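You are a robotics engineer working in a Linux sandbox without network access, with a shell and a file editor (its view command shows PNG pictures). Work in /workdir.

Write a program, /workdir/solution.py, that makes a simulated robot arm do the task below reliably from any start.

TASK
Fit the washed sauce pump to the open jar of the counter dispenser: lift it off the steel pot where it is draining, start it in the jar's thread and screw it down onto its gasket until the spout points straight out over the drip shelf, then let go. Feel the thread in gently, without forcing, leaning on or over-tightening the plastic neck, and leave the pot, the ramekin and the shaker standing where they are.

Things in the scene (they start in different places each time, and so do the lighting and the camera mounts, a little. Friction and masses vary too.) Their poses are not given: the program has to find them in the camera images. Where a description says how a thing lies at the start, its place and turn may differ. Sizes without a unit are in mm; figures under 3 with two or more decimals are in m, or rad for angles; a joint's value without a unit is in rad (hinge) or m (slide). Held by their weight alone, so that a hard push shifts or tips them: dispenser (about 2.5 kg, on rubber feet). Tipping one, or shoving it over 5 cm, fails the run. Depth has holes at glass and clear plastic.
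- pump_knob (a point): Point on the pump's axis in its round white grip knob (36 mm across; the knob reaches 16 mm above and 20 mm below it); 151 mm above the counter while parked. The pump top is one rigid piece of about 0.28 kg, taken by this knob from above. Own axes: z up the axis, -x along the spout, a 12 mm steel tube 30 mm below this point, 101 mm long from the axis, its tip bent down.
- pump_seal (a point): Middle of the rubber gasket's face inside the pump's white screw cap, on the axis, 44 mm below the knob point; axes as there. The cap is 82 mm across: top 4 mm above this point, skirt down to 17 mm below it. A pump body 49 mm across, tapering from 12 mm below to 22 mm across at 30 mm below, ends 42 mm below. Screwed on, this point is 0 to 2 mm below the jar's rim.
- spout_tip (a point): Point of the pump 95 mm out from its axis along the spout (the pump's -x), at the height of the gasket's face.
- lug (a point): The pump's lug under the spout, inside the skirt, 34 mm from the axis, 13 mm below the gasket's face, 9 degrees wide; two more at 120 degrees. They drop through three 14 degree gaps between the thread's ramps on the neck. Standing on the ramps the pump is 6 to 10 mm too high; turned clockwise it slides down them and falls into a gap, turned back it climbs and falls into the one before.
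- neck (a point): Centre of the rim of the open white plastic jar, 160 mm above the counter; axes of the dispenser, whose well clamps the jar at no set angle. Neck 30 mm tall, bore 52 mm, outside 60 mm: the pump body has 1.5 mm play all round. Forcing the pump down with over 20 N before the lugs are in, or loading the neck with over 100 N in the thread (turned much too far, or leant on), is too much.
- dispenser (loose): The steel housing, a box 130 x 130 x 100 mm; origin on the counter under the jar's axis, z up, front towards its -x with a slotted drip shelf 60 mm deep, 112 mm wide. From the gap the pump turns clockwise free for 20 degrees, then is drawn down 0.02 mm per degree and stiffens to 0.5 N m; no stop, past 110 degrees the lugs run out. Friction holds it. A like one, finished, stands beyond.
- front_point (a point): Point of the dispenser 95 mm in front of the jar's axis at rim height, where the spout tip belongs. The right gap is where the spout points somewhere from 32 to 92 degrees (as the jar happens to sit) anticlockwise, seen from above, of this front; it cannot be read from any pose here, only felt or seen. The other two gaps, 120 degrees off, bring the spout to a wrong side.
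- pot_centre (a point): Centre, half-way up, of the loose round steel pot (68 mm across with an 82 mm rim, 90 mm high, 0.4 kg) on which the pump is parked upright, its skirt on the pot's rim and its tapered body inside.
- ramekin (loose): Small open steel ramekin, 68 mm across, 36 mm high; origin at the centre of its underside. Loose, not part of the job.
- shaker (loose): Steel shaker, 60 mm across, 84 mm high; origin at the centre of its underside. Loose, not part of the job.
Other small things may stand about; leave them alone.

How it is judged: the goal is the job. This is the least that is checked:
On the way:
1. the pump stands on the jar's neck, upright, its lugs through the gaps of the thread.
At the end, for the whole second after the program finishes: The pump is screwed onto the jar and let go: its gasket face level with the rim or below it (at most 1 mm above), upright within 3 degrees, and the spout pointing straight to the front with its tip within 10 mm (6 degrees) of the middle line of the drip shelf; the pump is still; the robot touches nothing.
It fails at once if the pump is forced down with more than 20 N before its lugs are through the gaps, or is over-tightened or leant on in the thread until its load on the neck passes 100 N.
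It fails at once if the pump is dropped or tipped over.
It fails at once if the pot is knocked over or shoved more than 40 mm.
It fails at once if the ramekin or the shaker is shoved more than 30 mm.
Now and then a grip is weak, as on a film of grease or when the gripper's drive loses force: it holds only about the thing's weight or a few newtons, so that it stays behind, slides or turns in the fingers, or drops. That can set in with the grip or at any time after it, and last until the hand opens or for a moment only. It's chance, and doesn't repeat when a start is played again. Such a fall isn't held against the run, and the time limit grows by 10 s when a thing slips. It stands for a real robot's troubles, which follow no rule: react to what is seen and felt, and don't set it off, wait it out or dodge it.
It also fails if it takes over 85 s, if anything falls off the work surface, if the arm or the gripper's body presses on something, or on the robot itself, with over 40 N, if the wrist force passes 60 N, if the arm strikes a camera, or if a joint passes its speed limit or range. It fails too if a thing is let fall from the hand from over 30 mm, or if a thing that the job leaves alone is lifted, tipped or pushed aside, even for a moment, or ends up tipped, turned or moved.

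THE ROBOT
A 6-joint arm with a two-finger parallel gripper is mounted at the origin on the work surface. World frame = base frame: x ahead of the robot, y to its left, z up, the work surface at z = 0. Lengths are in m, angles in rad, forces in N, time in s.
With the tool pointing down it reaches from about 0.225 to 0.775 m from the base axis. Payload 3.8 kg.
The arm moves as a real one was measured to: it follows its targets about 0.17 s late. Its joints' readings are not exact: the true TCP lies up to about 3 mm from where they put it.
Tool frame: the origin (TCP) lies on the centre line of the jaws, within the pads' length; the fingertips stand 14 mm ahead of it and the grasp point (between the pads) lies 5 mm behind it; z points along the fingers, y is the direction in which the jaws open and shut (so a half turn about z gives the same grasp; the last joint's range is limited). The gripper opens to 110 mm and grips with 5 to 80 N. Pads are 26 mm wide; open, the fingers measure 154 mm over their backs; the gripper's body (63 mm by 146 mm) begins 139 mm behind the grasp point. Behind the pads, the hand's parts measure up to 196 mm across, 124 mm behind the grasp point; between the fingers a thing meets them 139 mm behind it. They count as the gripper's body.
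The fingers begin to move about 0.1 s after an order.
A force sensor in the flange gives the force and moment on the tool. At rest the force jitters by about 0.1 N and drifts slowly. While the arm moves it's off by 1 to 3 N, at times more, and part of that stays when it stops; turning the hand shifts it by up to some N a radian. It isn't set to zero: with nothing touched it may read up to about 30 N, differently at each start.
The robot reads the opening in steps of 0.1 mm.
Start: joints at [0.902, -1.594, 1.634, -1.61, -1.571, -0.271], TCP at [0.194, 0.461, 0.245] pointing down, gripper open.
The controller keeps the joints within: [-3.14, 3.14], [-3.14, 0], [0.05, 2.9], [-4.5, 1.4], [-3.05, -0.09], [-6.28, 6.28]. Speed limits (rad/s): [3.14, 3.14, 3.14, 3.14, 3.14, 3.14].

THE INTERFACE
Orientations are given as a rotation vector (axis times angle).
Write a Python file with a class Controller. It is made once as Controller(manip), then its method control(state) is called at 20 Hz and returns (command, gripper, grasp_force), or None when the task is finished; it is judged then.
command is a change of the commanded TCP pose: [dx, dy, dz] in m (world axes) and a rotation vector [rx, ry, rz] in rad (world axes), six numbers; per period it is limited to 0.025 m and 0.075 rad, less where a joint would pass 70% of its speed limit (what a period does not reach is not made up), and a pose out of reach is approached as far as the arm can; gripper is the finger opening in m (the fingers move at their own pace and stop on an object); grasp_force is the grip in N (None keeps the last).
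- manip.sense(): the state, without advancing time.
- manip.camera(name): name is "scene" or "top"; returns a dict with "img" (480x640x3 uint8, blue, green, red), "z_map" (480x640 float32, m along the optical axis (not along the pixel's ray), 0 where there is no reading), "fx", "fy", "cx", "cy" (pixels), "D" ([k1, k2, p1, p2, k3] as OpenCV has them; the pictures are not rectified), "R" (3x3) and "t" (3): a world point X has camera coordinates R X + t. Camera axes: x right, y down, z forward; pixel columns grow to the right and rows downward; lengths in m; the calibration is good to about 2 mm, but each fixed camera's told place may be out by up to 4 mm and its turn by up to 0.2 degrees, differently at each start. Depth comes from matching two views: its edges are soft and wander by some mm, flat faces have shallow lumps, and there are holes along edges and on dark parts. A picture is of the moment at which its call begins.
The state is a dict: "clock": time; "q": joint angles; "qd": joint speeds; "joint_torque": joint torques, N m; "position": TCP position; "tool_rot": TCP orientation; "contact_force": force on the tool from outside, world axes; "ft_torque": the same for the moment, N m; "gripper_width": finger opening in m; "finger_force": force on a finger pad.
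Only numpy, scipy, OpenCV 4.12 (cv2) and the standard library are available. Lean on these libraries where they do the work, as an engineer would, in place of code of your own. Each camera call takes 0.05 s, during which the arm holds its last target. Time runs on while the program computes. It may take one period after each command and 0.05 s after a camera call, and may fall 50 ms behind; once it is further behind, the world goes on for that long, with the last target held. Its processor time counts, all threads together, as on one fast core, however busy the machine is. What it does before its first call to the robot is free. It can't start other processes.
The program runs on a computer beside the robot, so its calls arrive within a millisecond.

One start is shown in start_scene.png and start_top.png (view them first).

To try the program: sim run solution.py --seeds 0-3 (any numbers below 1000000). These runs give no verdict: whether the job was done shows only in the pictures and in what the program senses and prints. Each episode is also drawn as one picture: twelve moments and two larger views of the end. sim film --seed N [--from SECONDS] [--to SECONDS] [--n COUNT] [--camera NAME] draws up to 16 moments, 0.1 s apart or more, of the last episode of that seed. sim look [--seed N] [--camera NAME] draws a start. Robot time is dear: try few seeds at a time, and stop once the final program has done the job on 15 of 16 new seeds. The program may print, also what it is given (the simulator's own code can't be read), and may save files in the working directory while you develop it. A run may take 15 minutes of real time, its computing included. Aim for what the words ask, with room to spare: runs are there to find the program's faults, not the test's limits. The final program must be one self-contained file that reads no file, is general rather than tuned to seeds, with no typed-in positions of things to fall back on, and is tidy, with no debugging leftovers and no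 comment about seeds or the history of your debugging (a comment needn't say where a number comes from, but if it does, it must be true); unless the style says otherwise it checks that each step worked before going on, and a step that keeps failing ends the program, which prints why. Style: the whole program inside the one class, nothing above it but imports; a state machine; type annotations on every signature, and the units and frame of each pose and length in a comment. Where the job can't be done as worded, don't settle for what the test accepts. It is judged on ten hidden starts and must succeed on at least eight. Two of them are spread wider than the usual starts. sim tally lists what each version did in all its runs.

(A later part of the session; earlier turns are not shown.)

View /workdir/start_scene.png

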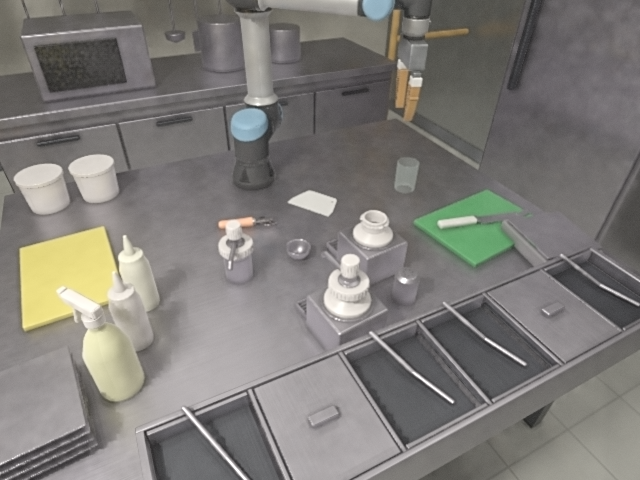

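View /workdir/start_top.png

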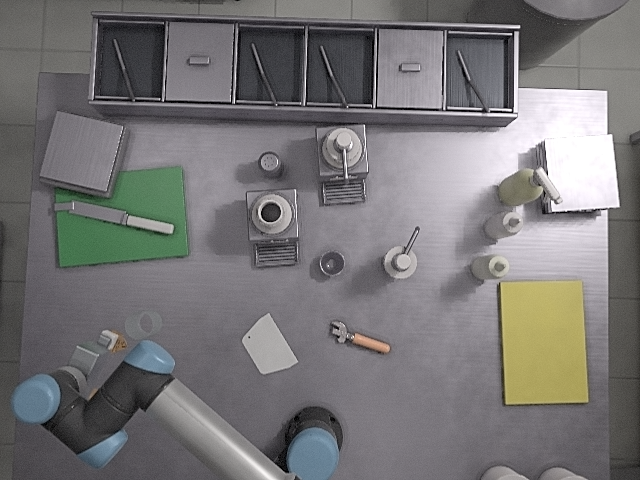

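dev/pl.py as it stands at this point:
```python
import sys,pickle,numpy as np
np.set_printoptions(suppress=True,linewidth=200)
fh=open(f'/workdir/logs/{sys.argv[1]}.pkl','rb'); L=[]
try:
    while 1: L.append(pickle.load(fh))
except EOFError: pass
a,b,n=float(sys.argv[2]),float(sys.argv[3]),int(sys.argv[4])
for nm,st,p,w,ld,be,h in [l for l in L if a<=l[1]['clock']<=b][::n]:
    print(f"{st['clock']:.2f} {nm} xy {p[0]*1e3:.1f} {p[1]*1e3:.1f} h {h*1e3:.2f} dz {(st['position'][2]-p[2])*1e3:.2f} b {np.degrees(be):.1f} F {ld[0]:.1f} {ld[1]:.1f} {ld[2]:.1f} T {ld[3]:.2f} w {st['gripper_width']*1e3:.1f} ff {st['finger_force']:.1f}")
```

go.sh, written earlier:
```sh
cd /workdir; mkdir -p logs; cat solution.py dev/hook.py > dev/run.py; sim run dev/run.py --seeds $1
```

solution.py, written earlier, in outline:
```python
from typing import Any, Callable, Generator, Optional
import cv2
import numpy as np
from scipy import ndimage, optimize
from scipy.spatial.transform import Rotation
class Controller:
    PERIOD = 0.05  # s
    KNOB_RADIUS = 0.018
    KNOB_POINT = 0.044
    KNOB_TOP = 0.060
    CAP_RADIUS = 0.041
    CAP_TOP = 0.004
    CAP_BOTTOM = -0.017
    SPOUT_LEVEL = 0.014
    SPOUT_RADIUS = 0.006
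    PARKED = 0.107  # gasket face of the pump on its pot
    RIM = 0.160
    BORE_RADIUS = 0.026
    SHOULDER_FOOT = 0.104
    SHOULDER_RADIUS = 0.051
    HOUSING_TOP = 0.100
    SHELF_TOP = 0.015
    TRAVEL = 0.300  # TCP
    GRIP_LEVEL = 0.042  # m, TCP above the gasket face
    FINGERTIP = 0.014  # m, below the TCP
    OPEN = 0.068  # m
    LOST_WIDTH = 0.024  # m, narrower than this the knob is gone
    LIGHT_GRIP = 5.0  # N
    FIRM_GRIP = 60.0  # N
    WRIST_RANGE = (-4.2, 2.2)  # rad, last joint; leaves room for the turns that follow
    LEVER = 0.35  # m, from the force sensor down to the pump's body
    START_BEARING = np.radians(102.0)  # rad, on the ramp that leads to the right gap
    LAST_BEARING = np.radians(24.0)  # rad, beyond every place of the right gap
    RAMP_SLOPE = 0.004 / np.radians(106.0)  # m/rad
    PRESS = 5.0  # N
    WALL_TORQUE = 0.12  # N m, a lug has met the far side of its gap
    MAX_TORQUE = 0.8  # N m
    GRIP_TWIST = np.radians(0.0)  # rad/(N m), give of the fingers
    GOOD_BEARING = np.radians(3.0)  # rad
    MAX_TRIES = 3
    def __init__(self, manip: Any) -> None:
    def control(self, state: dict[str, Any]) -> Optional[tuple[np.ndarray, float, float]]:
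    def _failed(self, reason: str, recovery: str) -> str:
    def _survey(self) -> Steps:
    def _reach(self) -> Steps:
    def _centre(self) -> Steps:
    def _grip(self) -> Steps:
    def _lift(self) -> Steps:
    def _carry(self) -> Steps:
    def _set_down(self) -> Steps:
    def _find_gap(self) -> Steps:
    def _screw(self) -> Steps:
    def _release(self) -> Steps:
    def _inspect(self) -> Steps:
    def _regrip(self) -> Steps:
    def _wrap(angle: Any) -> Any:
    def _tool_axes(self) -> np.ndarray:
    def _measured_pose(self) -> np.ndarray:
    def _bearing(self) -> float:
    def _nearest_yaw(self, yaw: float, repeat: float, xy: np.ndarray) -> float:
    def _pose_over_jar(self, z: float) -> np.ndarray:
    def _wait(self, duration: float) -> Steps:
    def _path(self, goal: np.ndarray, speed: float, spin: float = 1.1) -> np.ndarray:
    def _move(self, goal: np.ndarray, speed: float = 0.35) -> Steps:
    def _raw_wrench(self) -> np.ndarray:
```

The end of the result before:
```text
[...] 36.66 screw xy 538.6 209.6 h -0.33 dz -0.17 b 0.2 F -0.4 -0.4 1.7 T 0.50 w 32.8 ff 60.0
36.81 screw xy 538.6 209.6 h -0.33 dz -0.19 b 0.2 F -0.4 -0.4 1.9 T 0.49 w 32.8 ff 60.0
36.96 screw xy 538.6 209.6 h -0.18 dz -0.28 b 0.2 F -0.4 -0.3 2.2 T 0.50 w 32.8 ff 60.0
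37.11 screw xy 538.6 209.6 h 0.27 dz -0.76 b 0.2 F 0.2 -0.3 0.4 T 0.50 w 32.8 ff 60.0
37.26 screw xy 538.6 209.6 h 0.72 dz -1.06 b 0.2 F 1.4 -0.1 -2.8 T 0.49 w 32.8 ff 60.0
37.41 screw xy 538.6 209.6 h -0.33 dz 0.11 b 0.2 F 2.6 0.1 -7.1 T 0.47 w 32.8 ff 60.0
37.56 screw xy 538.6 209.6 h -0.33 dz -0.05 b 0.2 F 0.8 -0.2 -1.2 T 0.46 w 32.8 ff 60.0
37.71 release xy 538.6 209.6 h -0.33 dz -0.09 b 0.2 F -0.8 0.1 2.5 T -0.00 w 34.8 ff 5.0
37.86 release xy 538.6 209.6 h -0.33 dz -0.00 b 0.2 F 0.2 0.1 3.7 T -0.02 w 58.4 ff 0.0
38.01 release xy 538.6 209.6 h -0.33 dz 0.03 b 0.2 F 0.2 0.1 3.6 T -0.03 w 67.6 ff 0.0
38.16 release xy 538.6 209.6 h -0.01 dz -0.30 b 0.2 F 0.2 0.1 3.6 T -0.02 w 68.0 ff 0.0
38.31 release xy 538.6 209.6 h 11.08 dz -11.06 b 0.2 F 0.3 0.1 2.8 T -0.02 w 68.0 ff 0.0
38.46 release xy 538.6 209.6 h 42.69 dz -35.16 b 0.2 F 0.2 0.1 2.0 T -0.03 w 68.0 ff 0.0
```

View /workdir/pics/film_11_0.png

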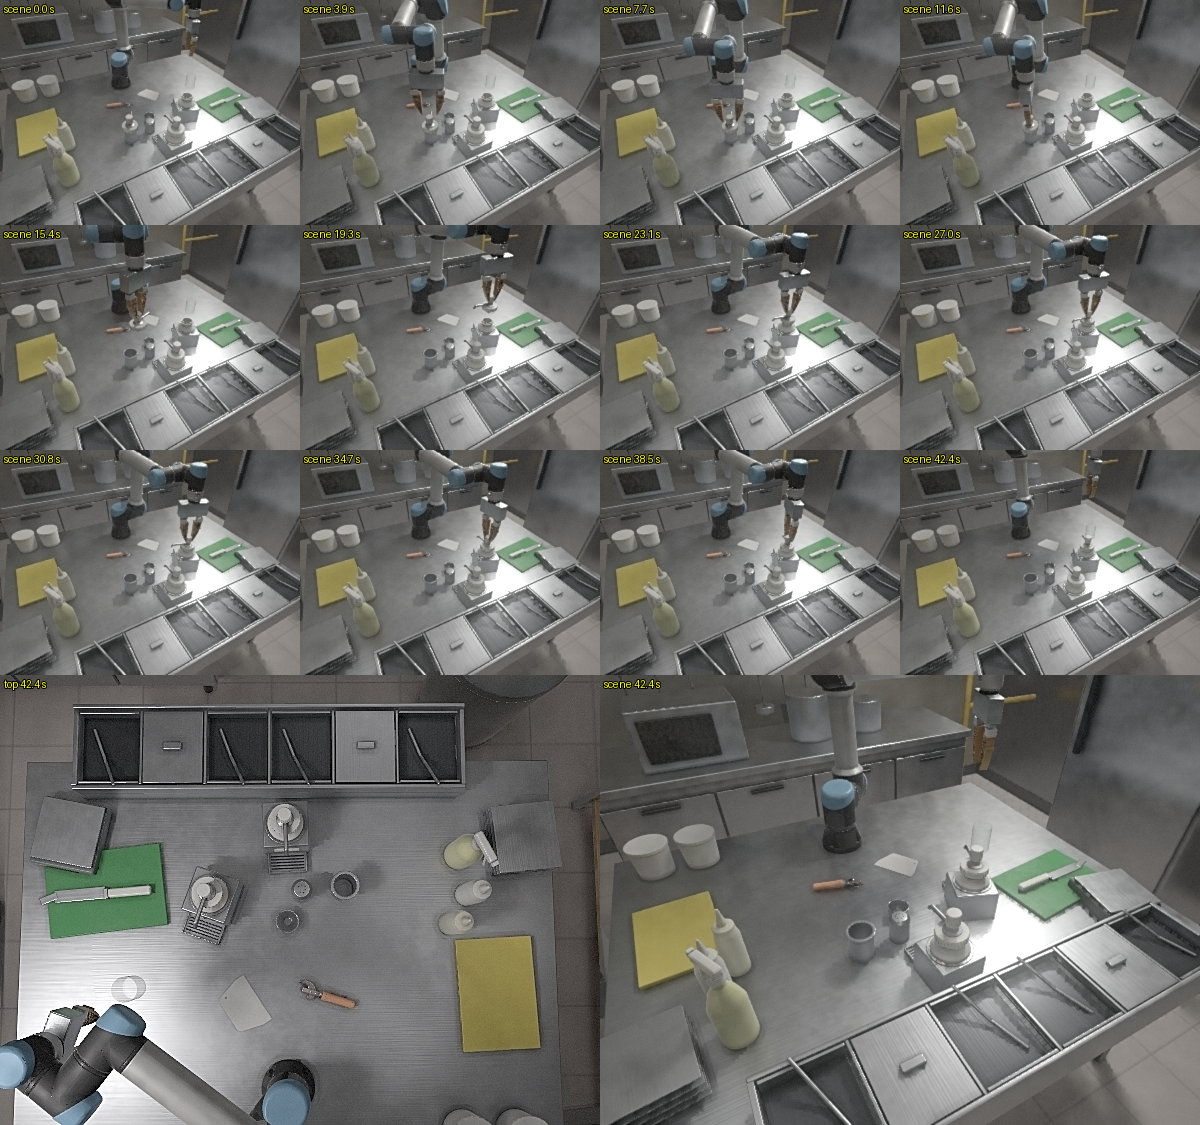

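```bash
cd /workdir; bash dev/go.sh 1-6
```

```text
seed 1: ran (53.81 s, 0.16 s of it while the program computed)
  peaks (forces smoothed over 0.04 s; joint_speed as a share of its limit): {'wrist_N': 11.54, 'joint_speed': 0.34}
  printed:
    log 66a8e6ba
      13.4 carry h=98.0 b=152.6 w=32.8 [-0.1   0.02 -3.24 -0.01] [ 2.3 -3.7]
      held (np.float64(41.4), -2.8)
      16.6 set_down h=26.0 b=102.0 w=32.8 [-0.02  0.06 -3.73  0.02] [0. 0.]
      25.6 find_gap h=6.6 b=101.5 w=32.8 [-0.38  0.24  4.94 -0.01] [-0.5 -3.4]
      31.1 screw h=-0.2 b=69.5 w=32.8 [-0.3   0.23  4.81  0.  ] [-0.8 -3.8]
      36.6 release h=-0.1 b=0.2 w=32.8 [ 0.54 -0.26  0.68  0.3 ] [-0.3 -4. ]
    40.5 s, inspect: not fitted, spout at -3 degrees; going on with regrip.
      40.5 regrip h=98.0 b=0.2 w=68.0 [-0.14  0.02  3.19  0.02] [-354.   573.5]
      46.3 screw h=4.0 b=-2.9 w=32.6 [ 2.44  0.43 -1.06  0.07] [-0.7 -3.8]
      48.4 release h=3.9 b=-0.2 w=32.6 [ 0.    0.39  1.87 -0.2 ] [-0.5 -3.5]
    Pump fitted, spout -0.6 degrees from the front.
      52.3 done h=98.0 b=-0.2 w=68.0 [-0.02  0.04  0.99 -0.01] [-354.1  573.7]
seed 2: ran (51.81 s, 0.21 s of it while the program computed)
  peaks (forces smoothed over 0.04 s; joint_speed as a share of its limit): {'wrist_N': 9.94, 'joint_speed': 0.44}
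  printed:
    log 4d734d31
      14.0 carry h=98.0 b=-96.2 w=32.8 [ 0.04  0.03 -2.77 -0.01] [-7.3 -1.6]
      held (np.float64(40.6), 3.6)
      18.4 set_down h=26.0 b=102.0 w=32.8 [-0.02  0.12 -3.43  0.04] [0. 0.]
      24.9 find_gap h=7.0 b=101.5 w=32.8 [-0.07 -0.07  5.04 -0.  ] [0. 0.]
      31.5 screw h=-0.2 b=59.0 w=32.8 [-0.28 -0.25  5.06 -0.01] [-1.6 -1. ]
      36.5 release h=-0.2 b=0.2 w=32.8 [-0.26  0.5   1.35  0.14] [-2.2 -1.1]
    39.8 s, inspect: not fitted, spout at +3 degrees; going on with regrip.
      39.8 regrip h=98.0 b=0.2 w=68.0 [-0.13  0.13  2.49 -0.05] [-320.4  332.9]
      45.0 screw h=4.0 b=2.7 w=32.6 [-1.59  0.32 -0.1   0.  ] [-1.6 -1. ]
      47.0 release h=3.7 b=0.2 w=32.6 [-0.49  0.4   0.85  0.22] [-2.1 -0.9]
    Pump fitted, spout +0.1 degrees from the front.
      50.3 done h=98.0 b=0.2 w=68.0 [-0.07  0.03 -0.32 -0.  ] [-320.6  333.1]
seed 3: ran (44.03 s, 0.18 s of it while the program computed)
  peaks (forces smoothed over 0.04 s; joint_speed as a share of its limit): {'wrist_N': 10.78, 'joint_speed': 0.51}
  printed:
    log 32110ddb
      14.3 carry h=98.0 b=-33.7 w=32.8 [ 0.   -0.04 -3.34  0.01] [-2.2  1.3]
      held (np.float64(41.2), -0.1)
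      19.7 set_down h=26.0 b=102.0 w=32.8 [ 0.01  0.04 -2.83  0.03] [0. 0.]
      27.1 find_gap h=6.8 b=101.5 w=32.8 [-0.19  0.18  5.03  0.02] [-0.6  1.8]
      33.6 screw h=-0.3 b=59.5 w=32.9 [-0.33  0.29  4.84 -0.01] [-2.   2.3]
      38.5 release h=-0.2 b=0.2 w=32.8 [0.43 0.32 1.05 0.17] [-2.1  3.1]
    Pump fitted, spout +1.1 degrees from the front.
      42.5 done h=98.0 b=0.2 w=68.0 [-0.08  0.09  2.84 -0.02] [-302.3  641.6]
seed 4: ran (63.68 s, 0.28 s of it while the program computed)
  peaks (forces smoothed over 0.04 s; joint_speed as a share of its limit): {'wrist_N': 10.07, 'joint_speed': 0.5}
  printed:
    log 9b984bc6
      15.0 carry h=98.0 b=-134.5 w=32.8 [ 0.03 -0.09 -2.95  0.01] [3.2 0.8]
      held (np.float64(41.2), 0.0)
      18.9 set_down h=26.0 b=102.0 w=32.8 [-0.6   0.01 -2.72  0.02] [0. 0.]
      26.6 find_gap h=6.8 b=101.5 w=32.8 [-0.71 -0.38  5.13  0.  ] [-1.6 -0.3]
      32.9 screw h=-0.4 b=61.8 w=32.8 [-0.26 -0.3   4.95 -0.02] [-3.  -1.6]
      38.0 release h=-0.3 b=0.2 w=32.8 [-0.53  0.64  0.35  0.13] [-3.6 -1.2]
    41.2 s, inspect: not fitted, spout at -6 degrees; going on with regrip.
      41.2 regrip h=98.0 b=0.2 w=68.0 [-0.58 -0.12  2.03 -0.08] [-317.2  259.2]
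      46.3 screw h=4.0 b=-5.2 w=32.6 [-1.59  0.6  -0.36  0.01] [-3.  -1.6]
      48.6 release h=3.8 b=-0.2 w=32.6 [ 0.02  0.41  1.1  -0.11] [-3.5 -1.4]
    51.7 s, inspect: not fitted, spout at +4 degrees; going on with regrip.
      51.7 regrip h=98.0 b=-0.2 w=68.0 [ 0.01 -0.01 -1.05  0.02] [-317.2  259.2]
      56.9 screw h=4.0 b=3.3 w=32.6 [-0.8   0.2  -0.45  0.01] [-3.  -1.6]
      59.0 release h=3.7 b=0.2 w=32.6 [-0.19  0.35  2.    0.16] [-3.1 -1.6]
    Pump fitted, spout +1.5 degrees from the front.
      62.2 done h=98.0 b=0.2 w=68.0 [-0.05 -0.   -0.12 -0.  ] [-317.4  259.4]
seed 5: stopped at 85.00 s: out of time (85.0 s, 0.36 s of it while the program computed)
  peaks (forces smoothed over 0.04 s; joint_speed as a share of its limit): {'wrist_N': 4.23, 'joint_speed': 0.34}
  printed:
    log a0e51374
      14.4 carry h=98.0 b=169.4 w=32.8 [-0.33 -0.05 -3.38  0.01] [-1.1 -0.8]
      held (np.float64(41.2), 1.6)
      17.9 set_down h=26.0 b=102.0 w=32.8 [ 1.37 -0.32 -5.46  0.19] [0. 0.]
      24.9 find_gap h=7.2 b=101.5 w=32.8 [-0.31  0.18  4.72 -0.04] [-0.2  0.2]
seed 6: ran (43.25 s, 0.25 s of it while the program computed)
  peaks (forces smoothed over 0.04 s; joint_speed as a share of its limit): {'wrist_N': 9.09, 'joint_speed': 0.52}
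  printed:
    log b5195e62
      14.9 carry h=98.0 b=154.5 w=32.8 [-0.03 -0.01 -2.84  0.  ] [-0.1  1.4]
      held (np.float64(43.4), -0.2)
      18.1 set_down h=26.0 b=102.0 w=32.8 [-0.44 -0.19 -3.69 -0.09] [0. 0.]
      24.4 find_gap h=7.3 b=101.5 w=32.8 [-0.72 -0.15  5.17  0.02] [-0.1  0. ]
      34.6 screw h=-0.1 b=37.7 w=32.8 [-0.59 -0.    4.78  0.03] [-1.1 -1.4]
      38.5 release h=-0.1 b=0.2 w=32.8 [-0.    0.34  1.64  0.22] [-1.1 -1.6]
    Pump fitted, spout +1.8 degrees from the front.
      41.8 done h=98.0 b=0.2 w=68.0 [-0.64 -0.1   2.36  0.18] [-337.7  258. ]
seed 1 drawn, picture: /workdir/pics/film_17_1.png
seed 2 drawn, picture: /workdir/pics/film_17_2.png
seed 3 drawn, picture: /workdir/pics/film_17_3.png
seed 4 drawn, picture: /workdir/pics/film_17_4.png
seed 5 drawn, picture: /workdir/pics/film_17_5.png
seed 6 drawn, picture: /workdir/pics/film_17_6.png
6 run
```

```bash
cd /workdir; python3 dev/pl.py a0e51374 13 40 8; cat > dev/v2.py <<'E'
import sys,glob,pickle,numpy as np,cv2,os
sys.path.insert(0,'/workdir'); from solution import Controller
c=Controller.__new__(Controller); T=[]
for f in sorted(glob.glob('/workdir/logs/*_top.view'),key=lambda f:f):
    if '_1_' in f: continue
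    v,st,c.jar_seen,c.front=pickle.load(open(f,'rb'))
    xy=c._fit_circles(v,c.jar_seen,[(.041,.164),(.018,.22)])
    r=c._spout_from_depth(v,xy,.16); s=c._find_fitted_spout(v)
    if s is None: continue
    print(os.path.basename(f),np.round((xy-c.jar_seen)*1e3,1),np.round(np.degrees(c._wrap(np.array([r,s])-c.front)),1))
    g=c._strips(v,xy,.174,np.array([c.front]),np.arange(-.05,.125,.0004),np.arange(-.045,.045,.0004))[0]
    g=cv2.cvtColor(np.clip(g*1.2,0,255).astype('u1'),cv2.COLOR_GRAY2BGR); g[::8,112-15]=g[::8,112+15]=(0,0,255); T.append(g)
T=T[-24:]
while len(T)%8: T.append(T[0]*0)
cv2.imwrite('/workdir/dev/t.png',np.vstack([np.hstack(T[i:i+8]) for i in range(0,len(T),8)]))
E
python3 dev/v2.py
```

View /workdir/dev/t.png

```text
13.01 grip xy 477.7 185.6 h -53.00 dz -0.02 b 79.4 F 0.0 0.0 -0.0 T -0.00 w 32.8 ff 60.0
13.41 lift xy 477.7 185.6 h -28.63 dz -20.87 b 169.4 F -0.2 -0.0 -4.8 T 0.01 w 32.8 ff 60.0
13.81 lift xy 477.7 185.6 h 46.09 dz -39.05 b 169.4 F -0.2 -0.0 -4.7 T -0.01 w 32.8 ff 60.0
14.21 lift xy 477.7 185.6 h 97.23 dz -18.68 b 169.4 F -0.0 -0.0 -2.6 T -0.00 w 32.8 ff 60.0
14.61 carry xy 476.2 159.5 h 98.00 dz -0.56 b 165.8 F -0.1 0.8 -3.9 T 0.04 w 32.8 ff 60.0
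15.01 carry xy 469.4 44.2 h 98.00 dz -0.20 b 150.0 F 0.1 0.2 -2.7 T 0.03 w 32.8 ff 60.0
15.41 carry xy 462.5 -75.0 h 98.00 dz -0.22 b 133.7 F 0.5 0.3 -4.2 T 0.07 w 32.8 ff 60.0
15.81 carry xy 455.5 -194.1 h 98.00 dz -0.22 b 117.3 F 0.9 0.1 -4.5 T 0.12 w 32.8 ff 60.0
16.21 carry xy 449.5 -297.2 h 98.00 dz -0.17 b 103.2 F 1.3 -0.6 -3.9 T 0.19 w 32.8 ff 60.0
16.61 carry xy 449.0 -305.7 h 98.00 dz -0.42 b 102.0 F 1.5 -0.4 -3.9 T 0.23 w 32.8 ff 60.0
17.11 carry xy 449.0 -305.7 h 82.51 dz 12.69 b 102.0 F 1.4 -0.4 -2.4 T 0.17 w 32.8 ff 60.0
17.51 carry xy 449.0 -305.7 h 36.52 dz 22.80 b 102.0 F 1.4 -0.3 -3.3 T 0.19 w 32.8 ff 60.0
17.91 set_down xy 449.0 -305.7 h 26.00 dz 1.57 b 102.0 F 1.5 -0.5 -3.9 T 0.21 w 32.8 ff 60.0
18.31 set_down xy 449.0 -305.7 h 26.00 dz -0.30 b 102.0 F 1.4 -0.4 -3.5 T 0.20 w 32.8 ff 60.0
18.71 set_down xy 449.0 -305.7 h 24.79 dz 0.36 b 102.0 F -0.0 0.0 0.3 T -0.00 w 32.8 ff 60.0
19.11 set_down xy 449.0 -305.7 h 23.44 dz 0.39 b 102.0 F -0.0 -0.0 0.4 T -0.00 w 32.8 ff 60.0
19.51 set_down xy 449.0 -305.7 h 22.12 dz 0.36 b 102.0 F 0.1 -0.1 0.5 T 0.00 w 32.8 ff 60.0
19.91 set_down xy 449.0 -305.7 h 20.84 dz 0.33 b 102.0 F 0.1 -0.1 1.0 T 0.01 w 32.8 ff 60.0
20.31 set_down xy 449.0 -305.7 h 19.54 dz 0.34 b 102.0 F 0.0 -0.0 0.8 T -0.01 w 32.8 ff 60.0
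20.71 set_down xy 449.0 -305.7 h 18.23 dz 0.35 b 102.0 F 0.1 -0.1 0.4 T -0.01 w 32.8 ff 60.0
21.11 set_down xy 449.0 -305.7 h 16.95 dz 0.35 b 102.0 F 0.1 -0.1 1.1 T -0.01 w 32.8 ff 60.0
21.51 set_down xy 449.0 -305.7 h 15.69 dz 0.35 b 102.0 F 0.2 -0.1 0.8 T 0.03 w 32.8 ff 60.0
21.91 set_down xy 449.0 -305.7 h 14.39 dz 0.32 b 102.0 F 0.1 -0.0 0.7 T 0.02 w 32.8 ff 60.0
22.31 set_down xy 449.0 -305.7 h 13.05 dz 0.39 b 102.0 F 0.1 0.1 0.4 T 0.02 w 32.8 ff 60.0
22.71 set_down xy 449.0 -305.7 h 11.73 dz 0.35 b 102.0 F 0.0 0.1 0.5 T 0.02 w 32.8 ff 60.0
23.11 set_down xy 449.0 -305.7 h 10.36 dz 0.39 b 102.0 F -0.0 0.1 -0.2 T 0.00 w 32.8 ff 60.0
23.51 set_down xy 449.0 -305.7 h 9.01 dz 0.38 b 102.0 F -0.0 0.0 0.7 T -0.00 w 32.8 ff 60.0
23.91 set_down xy 449.0 -305.7 h 7.64 dz 0.35 b 102.0 F -0.0 -0.1 0.6 T -0.02 w 32.8 ff 60.0
24.31 set_down xy 448.9 -305.6 h 7.25 dz 0.12 b 102.0 F -0.9 0.9 5.5 T -0.03 w 32.8 ff 60.0
24.71 set_down xy 448.8 -305.5 h 7.27 dz 0.14 b 102.0 F -0.4 0.3 5.2 T -0.03 w 32.8 ff 60.0
25.11 find_gap xy 448.8 -305.5 h 7.15 dz 0.17 b 99.0 F -0.1 0.1 5.2 T 0.06 w 32.8 ff 60.0
25.51 find_gap xy 448.8 -305.5 h 7.02 dz 0.18 b 95.0 F -0.2 0.2 5.4 T 0.07 w 32.8 ff 60.0
25.91 find_gap xy 448.8 -305.5 h 6.95 dz 0.15 b 91.0 F -0.0 0.2 5.2 T 0.10 w 32.8 ff 60.0
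26.31 find_gap xy 448.8 -305.5 h 6.96 dz 0.13 b 90.5 F 0.1 0.1 5.0 T 0.10 w 32.8 ff 60.0
26.71 find_gap xy 448.8 -305.5 h 6.96 dz 0.13 b 90.2 F 0.2 0.2 5.5 T 0.12 w 32.8 ff 60.0
27.11 find_gap xy 448.8 -305.5 h 6.93 dz 0.14 b 88.6 F 0.2 0.2 5.5 T 0.15 w 32.8 ff 60.0
27.51 find_gap xy 448.8 -305.5 h 6.91 dz 0.18 b 87.1 F 0.0 0.1 5.8 T 0.13 w 32.8 ff 60.0
27.91 find_gap xy 448.8 -305.5 h 6.86 dz 0.17 b 85.5 F -0.0 0.0 5.1 T 0.13 w 32.8 ff 60.0
28.31 find_gap xy 448.8 -305.5 h 6.84 dz 0.16 b 85.1 F 0.0 0.1 4.7 T 0.09 w 32.8 ff 60.0
28.71 find_gap xy 448.8 -305.5 h 6.86 dz 0.08 b 84.7 F 0.1 0.2 5.6 T 0.10 w 32.8 ff 60.0
29.11 find_gap xy 448.8 -305.5 h 6.81 dz 0.15 b 83.8 F 0.1 0.1 4.6 T 0.15 w 32.8 ff 60.0
29.51 find_gap xy 448.8 -305.5 h 6.76 dz 0.11 b 82.8 F 0.1 0.1 5.2 T 0.13 w 32.8 ff 60.0
29.91 find_gap xy 448.8 -305.5 h 6.73 dz 0.13 b 81.2 F 0.1 0.0 6.0 T 0.13 w 32.8 ff 60.0
30.31 find_gap xy 448.8 -305.5 h 6.78 dz 0.09 b 81.5 F 0.3 0.0 5.3 T 0.15 w 32.8 ff 60.0
30.71 find_gap xy 448.8 -305.5 h 6.73 dz 0.09 b 80.0 F 0.2 0.2 5.2 T 0.17 w 32.8 ff 60.0
31.11 find_gap xy 448.9 -305.5 h 6.70 dz 0.15 b 80.4 F 0.3 0.2 5.0 T 0.10 w 32.8 ff 60.0
31.51 find_gap xy 448.9 -305.5 h 6.62 dz 0.22 b 78.7 F 0.2 0.3 4.9 T 0.16 w 32.8 ff 60.0
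31.91 find_gap xy 448.9 -305.5 h 6.63 dz 0.14 b 79.1 F 0.2 0.1 5.4 T 0.09 w 32.8 ff 60.0
32.31 find_gap xy 448.9 -305.5 h 6.60 dz 0.19 b 78.1 F 0.2 0.1 5.2 T 0.09 w 32.8 ff 60.0
32.71 find_gap xy 448.9 -305.5 h 6.64 dz 0.16 b 77.9 F 0.2 -0.0 5.5 T 0.13 w 32.8 ff 60.0
33.11 find_gap xy 448.9 -305.5 h 6.61 dz 0.15 b 77.5 F 0.4 -0.0 5.0 T 0.09 w 32.8 ff 60.0
33.51 find_gap xy 448.9 -305.5 h 6.59 dz 0.18 b 77.6 F 0.3 0.1 4.8 T 0.11 w 32.8 ff 60.0
33.91 find_gap xy 449.0 -305.5 h 6.56 dz 0.08 b 77.0 F 0.4 0.1 5.8 T 0.21 w 32.8 ff 60.0
34.31 find_gap xy 449.0 -305.5 h 6.65 dz 0.10 b 77.2 F 0.5 0.1 5.6 T 0.10 w 32.8 ff 60.0
34.71 find_gap xy 449.1 -305.5 h 6.62 dz 0.11 b 76.7 F 0.3 0.2 5.1 T 0.18 w 32.8 ff 60.0
35.11 find_gap xy 449.1 -305.5 h 6.56 dz 0.16 b 75.3 F 0.2 0.1 5.3 T 0.18 w 32.8 ff 60.0
35.51 find_gap xy 449.1 -305.5 h 6.57 dz 0.11 b 75.6 F 0.3 0.1 5.4 T 0.13 w 32.8 ff 60.0
35.91 find_gap xy 449.1 -305.5 h 6.52 dz 0.16 b 74.1 F 0.3 0.1 4.8 T 0.20 w 32.8 ff 60.0
36.31 find_gap xy 449.2 -305.5 h 6.52 dz 0.17 b 74.7 F 0.4 0.3 5.4 T 0.15 w 32.8 ff 60.0
36.71 find_gap xy 449.2 -305.5 h 6.49 dz 0.20 b 73.9 F 0.4 0.1 5.2 T 0.23 w 32.8 ff 60.0
37.11 find_gap xy 449.3 -305.5 h 6.44 dz 0.25 b 72.6 F 0.3 0.2 5.0 T 0.17 w 32.8 ff 60.0
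37.51 find_gap xy 449.3 -305.5 h 6.47 dz 0.19 b 72.6 F 0.3 -0.1 5.6 T 0.09 w 32.8 ff 60.0
37.91 find_gap xy 449.3 -305.5 h 6.49 dz 0.20 b 72.7 F 0.4 -0.1 5.5 T 0.11 w 32.8 ff 60.0
38.31 find_gap xy 449.4 -305.5 h 6.50 dz 0.18 b 72.2 F 0.3 -0.1 5.4 T 0.19 w 32.8 ff 60.0
38.71 find_gap xy 449.4 -305.5 h 6.47 dz 0.18 b 71.5 F 0.2 -0.2 5.0 T 0.21 w 32.8 ff 60.0
39.11 find_gap xy 449.4 -305.5 h 6.47 dz 0.13 b 70.9 F 0.3 -0.3 6.1 T 0.23 w 32.8 ff 60.0
39.51 find_gap xy 449.5 -305.5 h 6.48 dz 0.17 b 69.7 F 0.4 -0.2 5.4 T 0.23 w 32.8 ff 60.0
39.91 find_gap xy 449.5 -305.5 h 6.51 dz 0.14 b 70.3 F 0.4 -0.1 5.6 T 0.11 w 32.8 ff 60.0
32110ddb_3_top.view [-1.  1.] [0.9 1.1]
4d734d31_3_top.view [-1.7  0.7] [1.6 3.1]
4d734d31_4_top.view [-1.3  0.3] [-0.4  0.1]
66a8e6ba_3_top.view [0.  1.3] [-2.8 -3.3]
66a8e6ba_4_top.view [-0.7  1.7] [ 0.2 -0.6]
7f70f4dd_3_top.view [ 0.3 -1. ] [1.3 1.3]
9b984bc6_3_top.view [-2.7 -2.3] [-1. -6.]
9b984bc6_4_top.view [-2.7 -3. ] [5.  3.8]
9b984bc6_5_top.view [-2.7 -1.7] [2.  1.5]
b5195e62_3_top.view [-2. -1.] [0.8 1.8]
```

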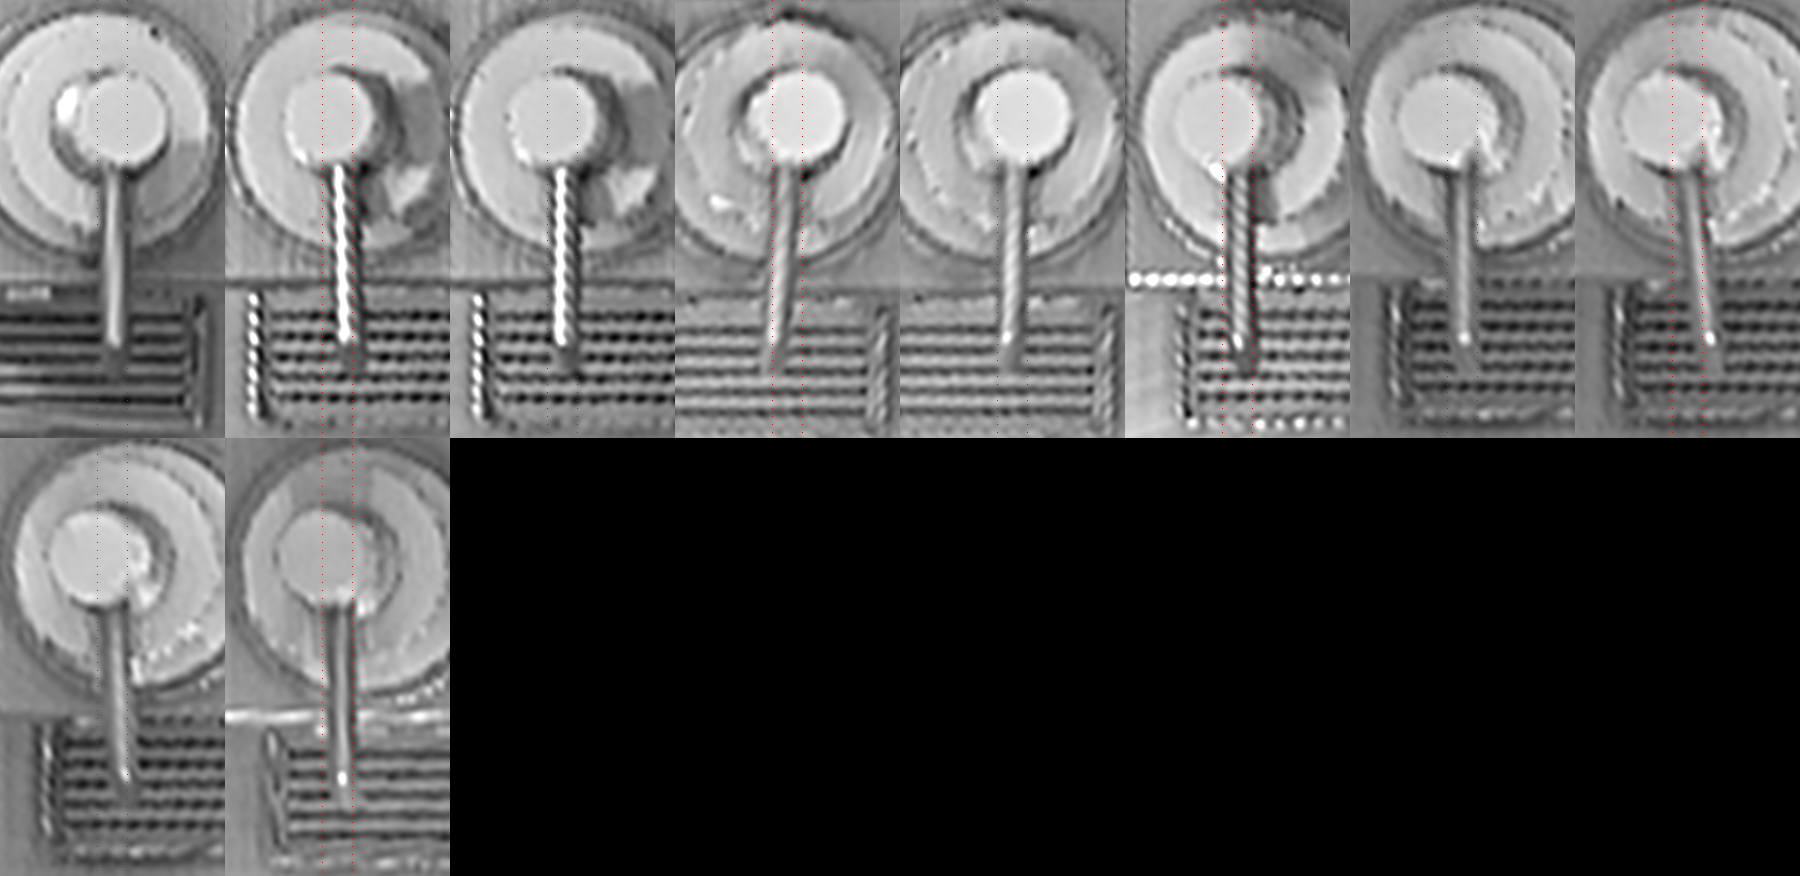

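```bash
cd /workdir; cat > dev/drift.py <<'E'
import glob,pickle,numpy as np,os
from scipy.spatial.transform import Rotation as Rot
np.set_printoptions(suppress=True,precision=2,linewidth=200)
def load(f):
    fh=open(f,'rb'); L=[]
    try:
        while 1: L.append(pickle.load(fh))
    except EOFError: return L
def raw(st):
    R=Rot.from_rotvec(st['tool_rot']).as_matrix(); return np.r_[R.T@st['contact_force'],R.T@st['ft_torque']]
if __name__=='__main__':
  for f in sorted(glob.glob('/workdir/logs/*.pkl'),key=os.path.getmtime):
    L=load(f); C=[l for l in L if l[0]=='centre']
    print(f[-12:-4],'90deg',np.mean([raw(l[1]) for l in C[-20:-10]],0)-np.mean([raw(l[1]) for l in C[10:20]],0))
    if 'a0e5' in f:
        for l in L[::25][:50]: print('   ',l[0],round(l[1]['clock'],1),l[1]['q'][[0,5]],raw(l[1]))
E
python3 dev/drift.py; cat > dev/v3.py <<'E'
import sys,glob,pickle,numpy as np,cv2,os
sys.path.insert(0,'/workdir'); sys.path.insert(0,'/workdir/dev'); from solution import Controller
from drift import load
c=Controller.__new__(Controller)
def meth(v,xy,g):
    r=c._spout_from_depth(v,xy,g); H=r+np.radians(np.arange(-7,7.1,.25)); out=[r,c._spout_heading(v,xy,g)]
    for a0,w in((.026,.011),(.034,.011),(.044,.011)):
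        al=np.arange(a0,.086,.001); ac=np.arange(-w,w+1e-5,.0005)
        mid=xy+.058*np.array([np.cos(r),np.sin(r)])
        S=c._strips(v,mid,g+.014,H,al-.058,ac); D=S[...,2:]-S[...,:-2]
        out.append(H[(np.tanh(D/25).mean(1)**2).sum(1).argmax()])
    return np.array(out)
R=[]
for f in sorted(glob.glob('/workdir/logs/*.pkl'),key=os.path.getmtime):
    vs=sorted(glob.glob(f[:-4]+'_*_top.view'))
    if len(vs)<2: continue
    v=pickle.load(open(vs[0],'rb'))[0]; xy,s=c._find_parked_pump(v); m0=np.degrees(c._wrap(meth(v,xy,.107)-s))
    print(f[-12:-4],'init',m0.round(1))
    for k,fv in enumerate(vs[1:]):
        v,st,js,fr=pickle.load(open(fv,'rb')); xy=c._fit_circles(v,js,[(.041,.164),(.018,.22)])
        m=np.degrees(c._wrap(meth(v,xy,.16)-fr)); print('       fin',m.round(1), (m-m0).round(1) if k==0 else '')
E
python3 dev/v3.py
```

```text
7f70f4dd 90deg [-2.61  1.18  0.41 -0.05 -0.07 -0.02]
32110ddb 90deg [-0.89  0.88  0.47 -0.01 -0.    0.01]
4d734d31 90deg [-2.6   0.51  0.62  0.04  0.04  0.04]
66a8e6ba 90deg [-0.97  3.23 -0.87 -0.01  0.    0.05]
9b984bc6 90deg [-4.66 -0.05 -0.41  0.02 -0.15  0.03]
b5195e62 90deg [ 6.3  -5.29 -0.07  0.15  0.21 -0.05]
a0e51374 90deg [11.52  2.07  0.1  -0.13  0.69  0.33]
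    survey 0.0 [ 0.9  -0.27] [ 4.48 -2.65  1.12  0.13  0.31  0.21]
    reach 1.8 [0.41 0.12] [-0.62 -6.69  1.37  0.28 -0.05  0.08]
    reach 3.1 [0.11 0.44] [-6.85 -5.75  1.64  0.27 -0.39 -0.09]
    reach 4.3 [0.11 0.44] [-5.6  -5.66  0.48  0.29 -0.36 -0.07]
    centre 5.6 [0.11 0.44] [-6.86 -5.07 -0.11  0.3  -0.4  -0.1 ]
    centre 6.8 [0.11 0.44] [-6.73 -5.1  -0.12  0.31 -0.43 -0.1 ]
    centre 8.1 [ 0.11 -0.01] [-3.66 -5.77  0.68  0.36 -0.14  0.05]
    centre 9.3 [ 0.11 -1.12] [ 4.59 -2.85 -0.2   0.17  0.28  0.24]
    centre 10.6 [ 0.11 -1.13] [ 4.94 -3.31  0.06  0.18  0.29  0.23]
    centre 11.8 [ 0.11 -1.13] [ 5.08 -3.08  0.43  0.18  0.29  0.24]
    grip 13.1 [ 0.11 -1.13] [ 4.88 -3.49  0.62  0.14  0.31  0.23]
    lift 14.3 [ 0.11 -1.13] [ 4.24 -3.26  4.16  0.1   0.33  0.22]
    carry 15.6 [-0.42 -1.07] [ 2.56 -4.36  5.75  0.31  0.09  0.19]
    carry 16.9 [-0.85 -0.91] [-2.71 -5.59  3.51  0.32 -0.17  0.04]
    set_down 18.2 [-0.85 -0.91] [-3.23 -6.71  4.36  0.33 -0.19  0.05]
    set_down 19.4 [-0.85 -0.91] [-3.13 -6.4   3.43  0.34 -0.2   0.03]
    set_down 20.7 [-0.85 -0.91] [-3.24 -6.9   3.39  0.36 -0.21  0.05]
    set_down 21.9 [-0.85 -0.91] [-3.69 -6.36  3.62  0.34 -0.22  0.02]
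    set_down 23.2 [-0.85 -0.91] [-2.96 -6.26  4.38  0.31 -0.18  0.04]
    set_down 24.4 [-0.85 -0.91] [-2.1  -6.38 -1.22  0.02  0.09  0.07]
    find_gap 25.7 [-0.85 -0.79] [-4.17 -5.86 -1.5   0.29 -0.14 -0.04]
    find_gap 26.9 [-0.85 -0.69] [-4.67 -5.04 -1.24  0.25 -0.22 -0.1 ]
    find_gap 28.2 [-0.85 -0.62] [-4.66 -5.7  -0.63  0.26 -0.17 -0.08]
    find_gap 29.4 [-0.85 -0.58] [-5.04 -5.88 -0.63  0.28 -0.19 -0.09]
    find_gap 30.7 [-0.85 -0.55] [-6.22 -5.13 -1.23  0.29 -0.27 -0.13]
    find_gap 31.9 [-0.85 -0.51] [-5.94 -5.44 -1.1   0.27 -0.24 -0.05]
    find_gap 33.2 [-0.85 -0.49] [-6.53 -5.53 -0.77  0.29 -0.3  -0.08]
    find_gap 34.4 [-0.85 -0.47] [-6.76 -4.59 -0.9   0.17 -0.35 -0.06]
    find_gap 35.7 [-0.85 -0.44] [-6.15 -4.9  -0.89  0.24 -0.27 -0.05]
    find_gap 36.9 [-0.85 -0.42] [-6.48 -5.16 -0.86  0.28 -0.26 -0.12]
    find_gap 38.2 [-0.85 -0.38] [-6.16 -4.55 -1.35  0.25 -0.3  -0.19]
    find_gap 39.4 [-0.85 -0.37] [-6.68 -4.89 -1.38  0.28 -0.34 -0.06]
    find_gap 40.7 [-0.85 -0.34] [-6.78 -4.02 -1.17  0.27 -0.34 -0.08]
    find_gap 41.9 [-0.85 -0.34] [-6.66 -4.04 -0.97  0.21 -0.3  -0.16]
    find_gap 43.2 [-0.85 -0.32] [-6.65 -4.85  0.1   0.25 -0.3  -0.07]
    find_gap 44.4 [-0.85 -0.31] [-7.46 -5.1  -1.02  0.25 -0.35 -0.07]
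    find_gap 45.7 [-0.85 -0.3 ] [-6.79 -4.83 -1.01  0.27 -0.25 -0.15]
    find_gap 46.9 [-0.84 -0.29] [-7.57 -4.44 -0.8   0.21 -0.31 -0.11]
    find_gap 48.2 [-0.84 -0.28] [-7.2  -3.67 -1.01  0.22 -0.32 -0.1 ]
    find_gap 49.4 [-0.84 -0.27] [-6.89 -4.83 -0.84  0.28 -0.29 -0.09]
    find_gap 50.7 [-0.84 -0.25] [-7.15 -4.02 -0.34  0.29 -0.4  -0.15]
    find_gap 51.9 [-0.84 -0.26] [-6.61 -3.85 -1.04  0.19 -0.17 -0.1 ]
    find_gap 53.2 [-0.84 -0.25] [-7.18 -4.24 -1.21  0.26 -0.29 -0.1 ]
    find_gap 54.4 [-0.84 -0.26] [-6.85 -4.29 -1.77  0.29 -0.22 -0.08]
    find_gap 55.7 [-0.84 -0.26] [-6.56 -3.94 -0.94  0.22 -0.19 -0.09]
    find_gap 56.9 [-0.84 -0.26] [-7.31 -4.65 -1.12  0.28 -0.2  -0.11]
    find_gap 58.2 [-0.84 -0.26] [-7.54 -3.87 -0.91  0.33 -0.3  -0.22]
    find_gap 59.4 [-0.84 -0.26] [-7.25 -4.77 -0.96  0.36 -0.26 -0.18]
    find_gap 60.7 [-0.84 -0.24] [-6.84 -5.06 -0.37  0.43 -0.3  -0.18]
    find_gap 61.9 [-0.84 -0.25] [-7.01 -4.4  -1.07  0.33 -0.21 -0.08]
7f70f4dd init [ 1.7  0.  -1.  -1.  -0.8]
       fin [1.3 1.3 0.6 0.6 1.1] [-0.4  1.3  1.6  1.6  1.8]
32110ddb init [-1.5  0.   0.5  0.5  0.5]
       fin [0.9 1.1 0.6 0.9 1.1] [2.4 1.1 0.1 0.4 0.6]
4d734d31 init [-1.2  0.   2.   2.   2.3]
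       fin [1.6 3.1 1.6 1.8 1.8] [ 2.8  3.1 -0.4 -0.2 -0.4]
       fin [-0.4  0.1 -0.7 -0.7 -0.7] 
66a8e6ba init [ 0.5  0.  -4.5 -4.7 -4.7]
       fin [-2.8 -3.3 -4.8 -5.1 -4.6] [-3.3 -3.3 -0.3 -0.3  0.2]
       fin [ 0.2 -0.6 -1.8 -2.1 -1.8] 
9b984bc6 init [-2.5  0.   0.5  0.5  0.2]
       fin [-1.  -6.   0.5  0.3  0.3] [ 1.5 -6.   0.  -0.2  0. ]
       fin [5.  3.8 6.5 6.5 6.5] 
       fin [2.  1.5 2.8 2.8 3. ] 
b5195e62 init [1.3 0.  0.5 0.8 0.5]
       fin [0.8 1.8 1.  1.  1. ] [-0.5  1.8  0.5  0.3  0.5]
```

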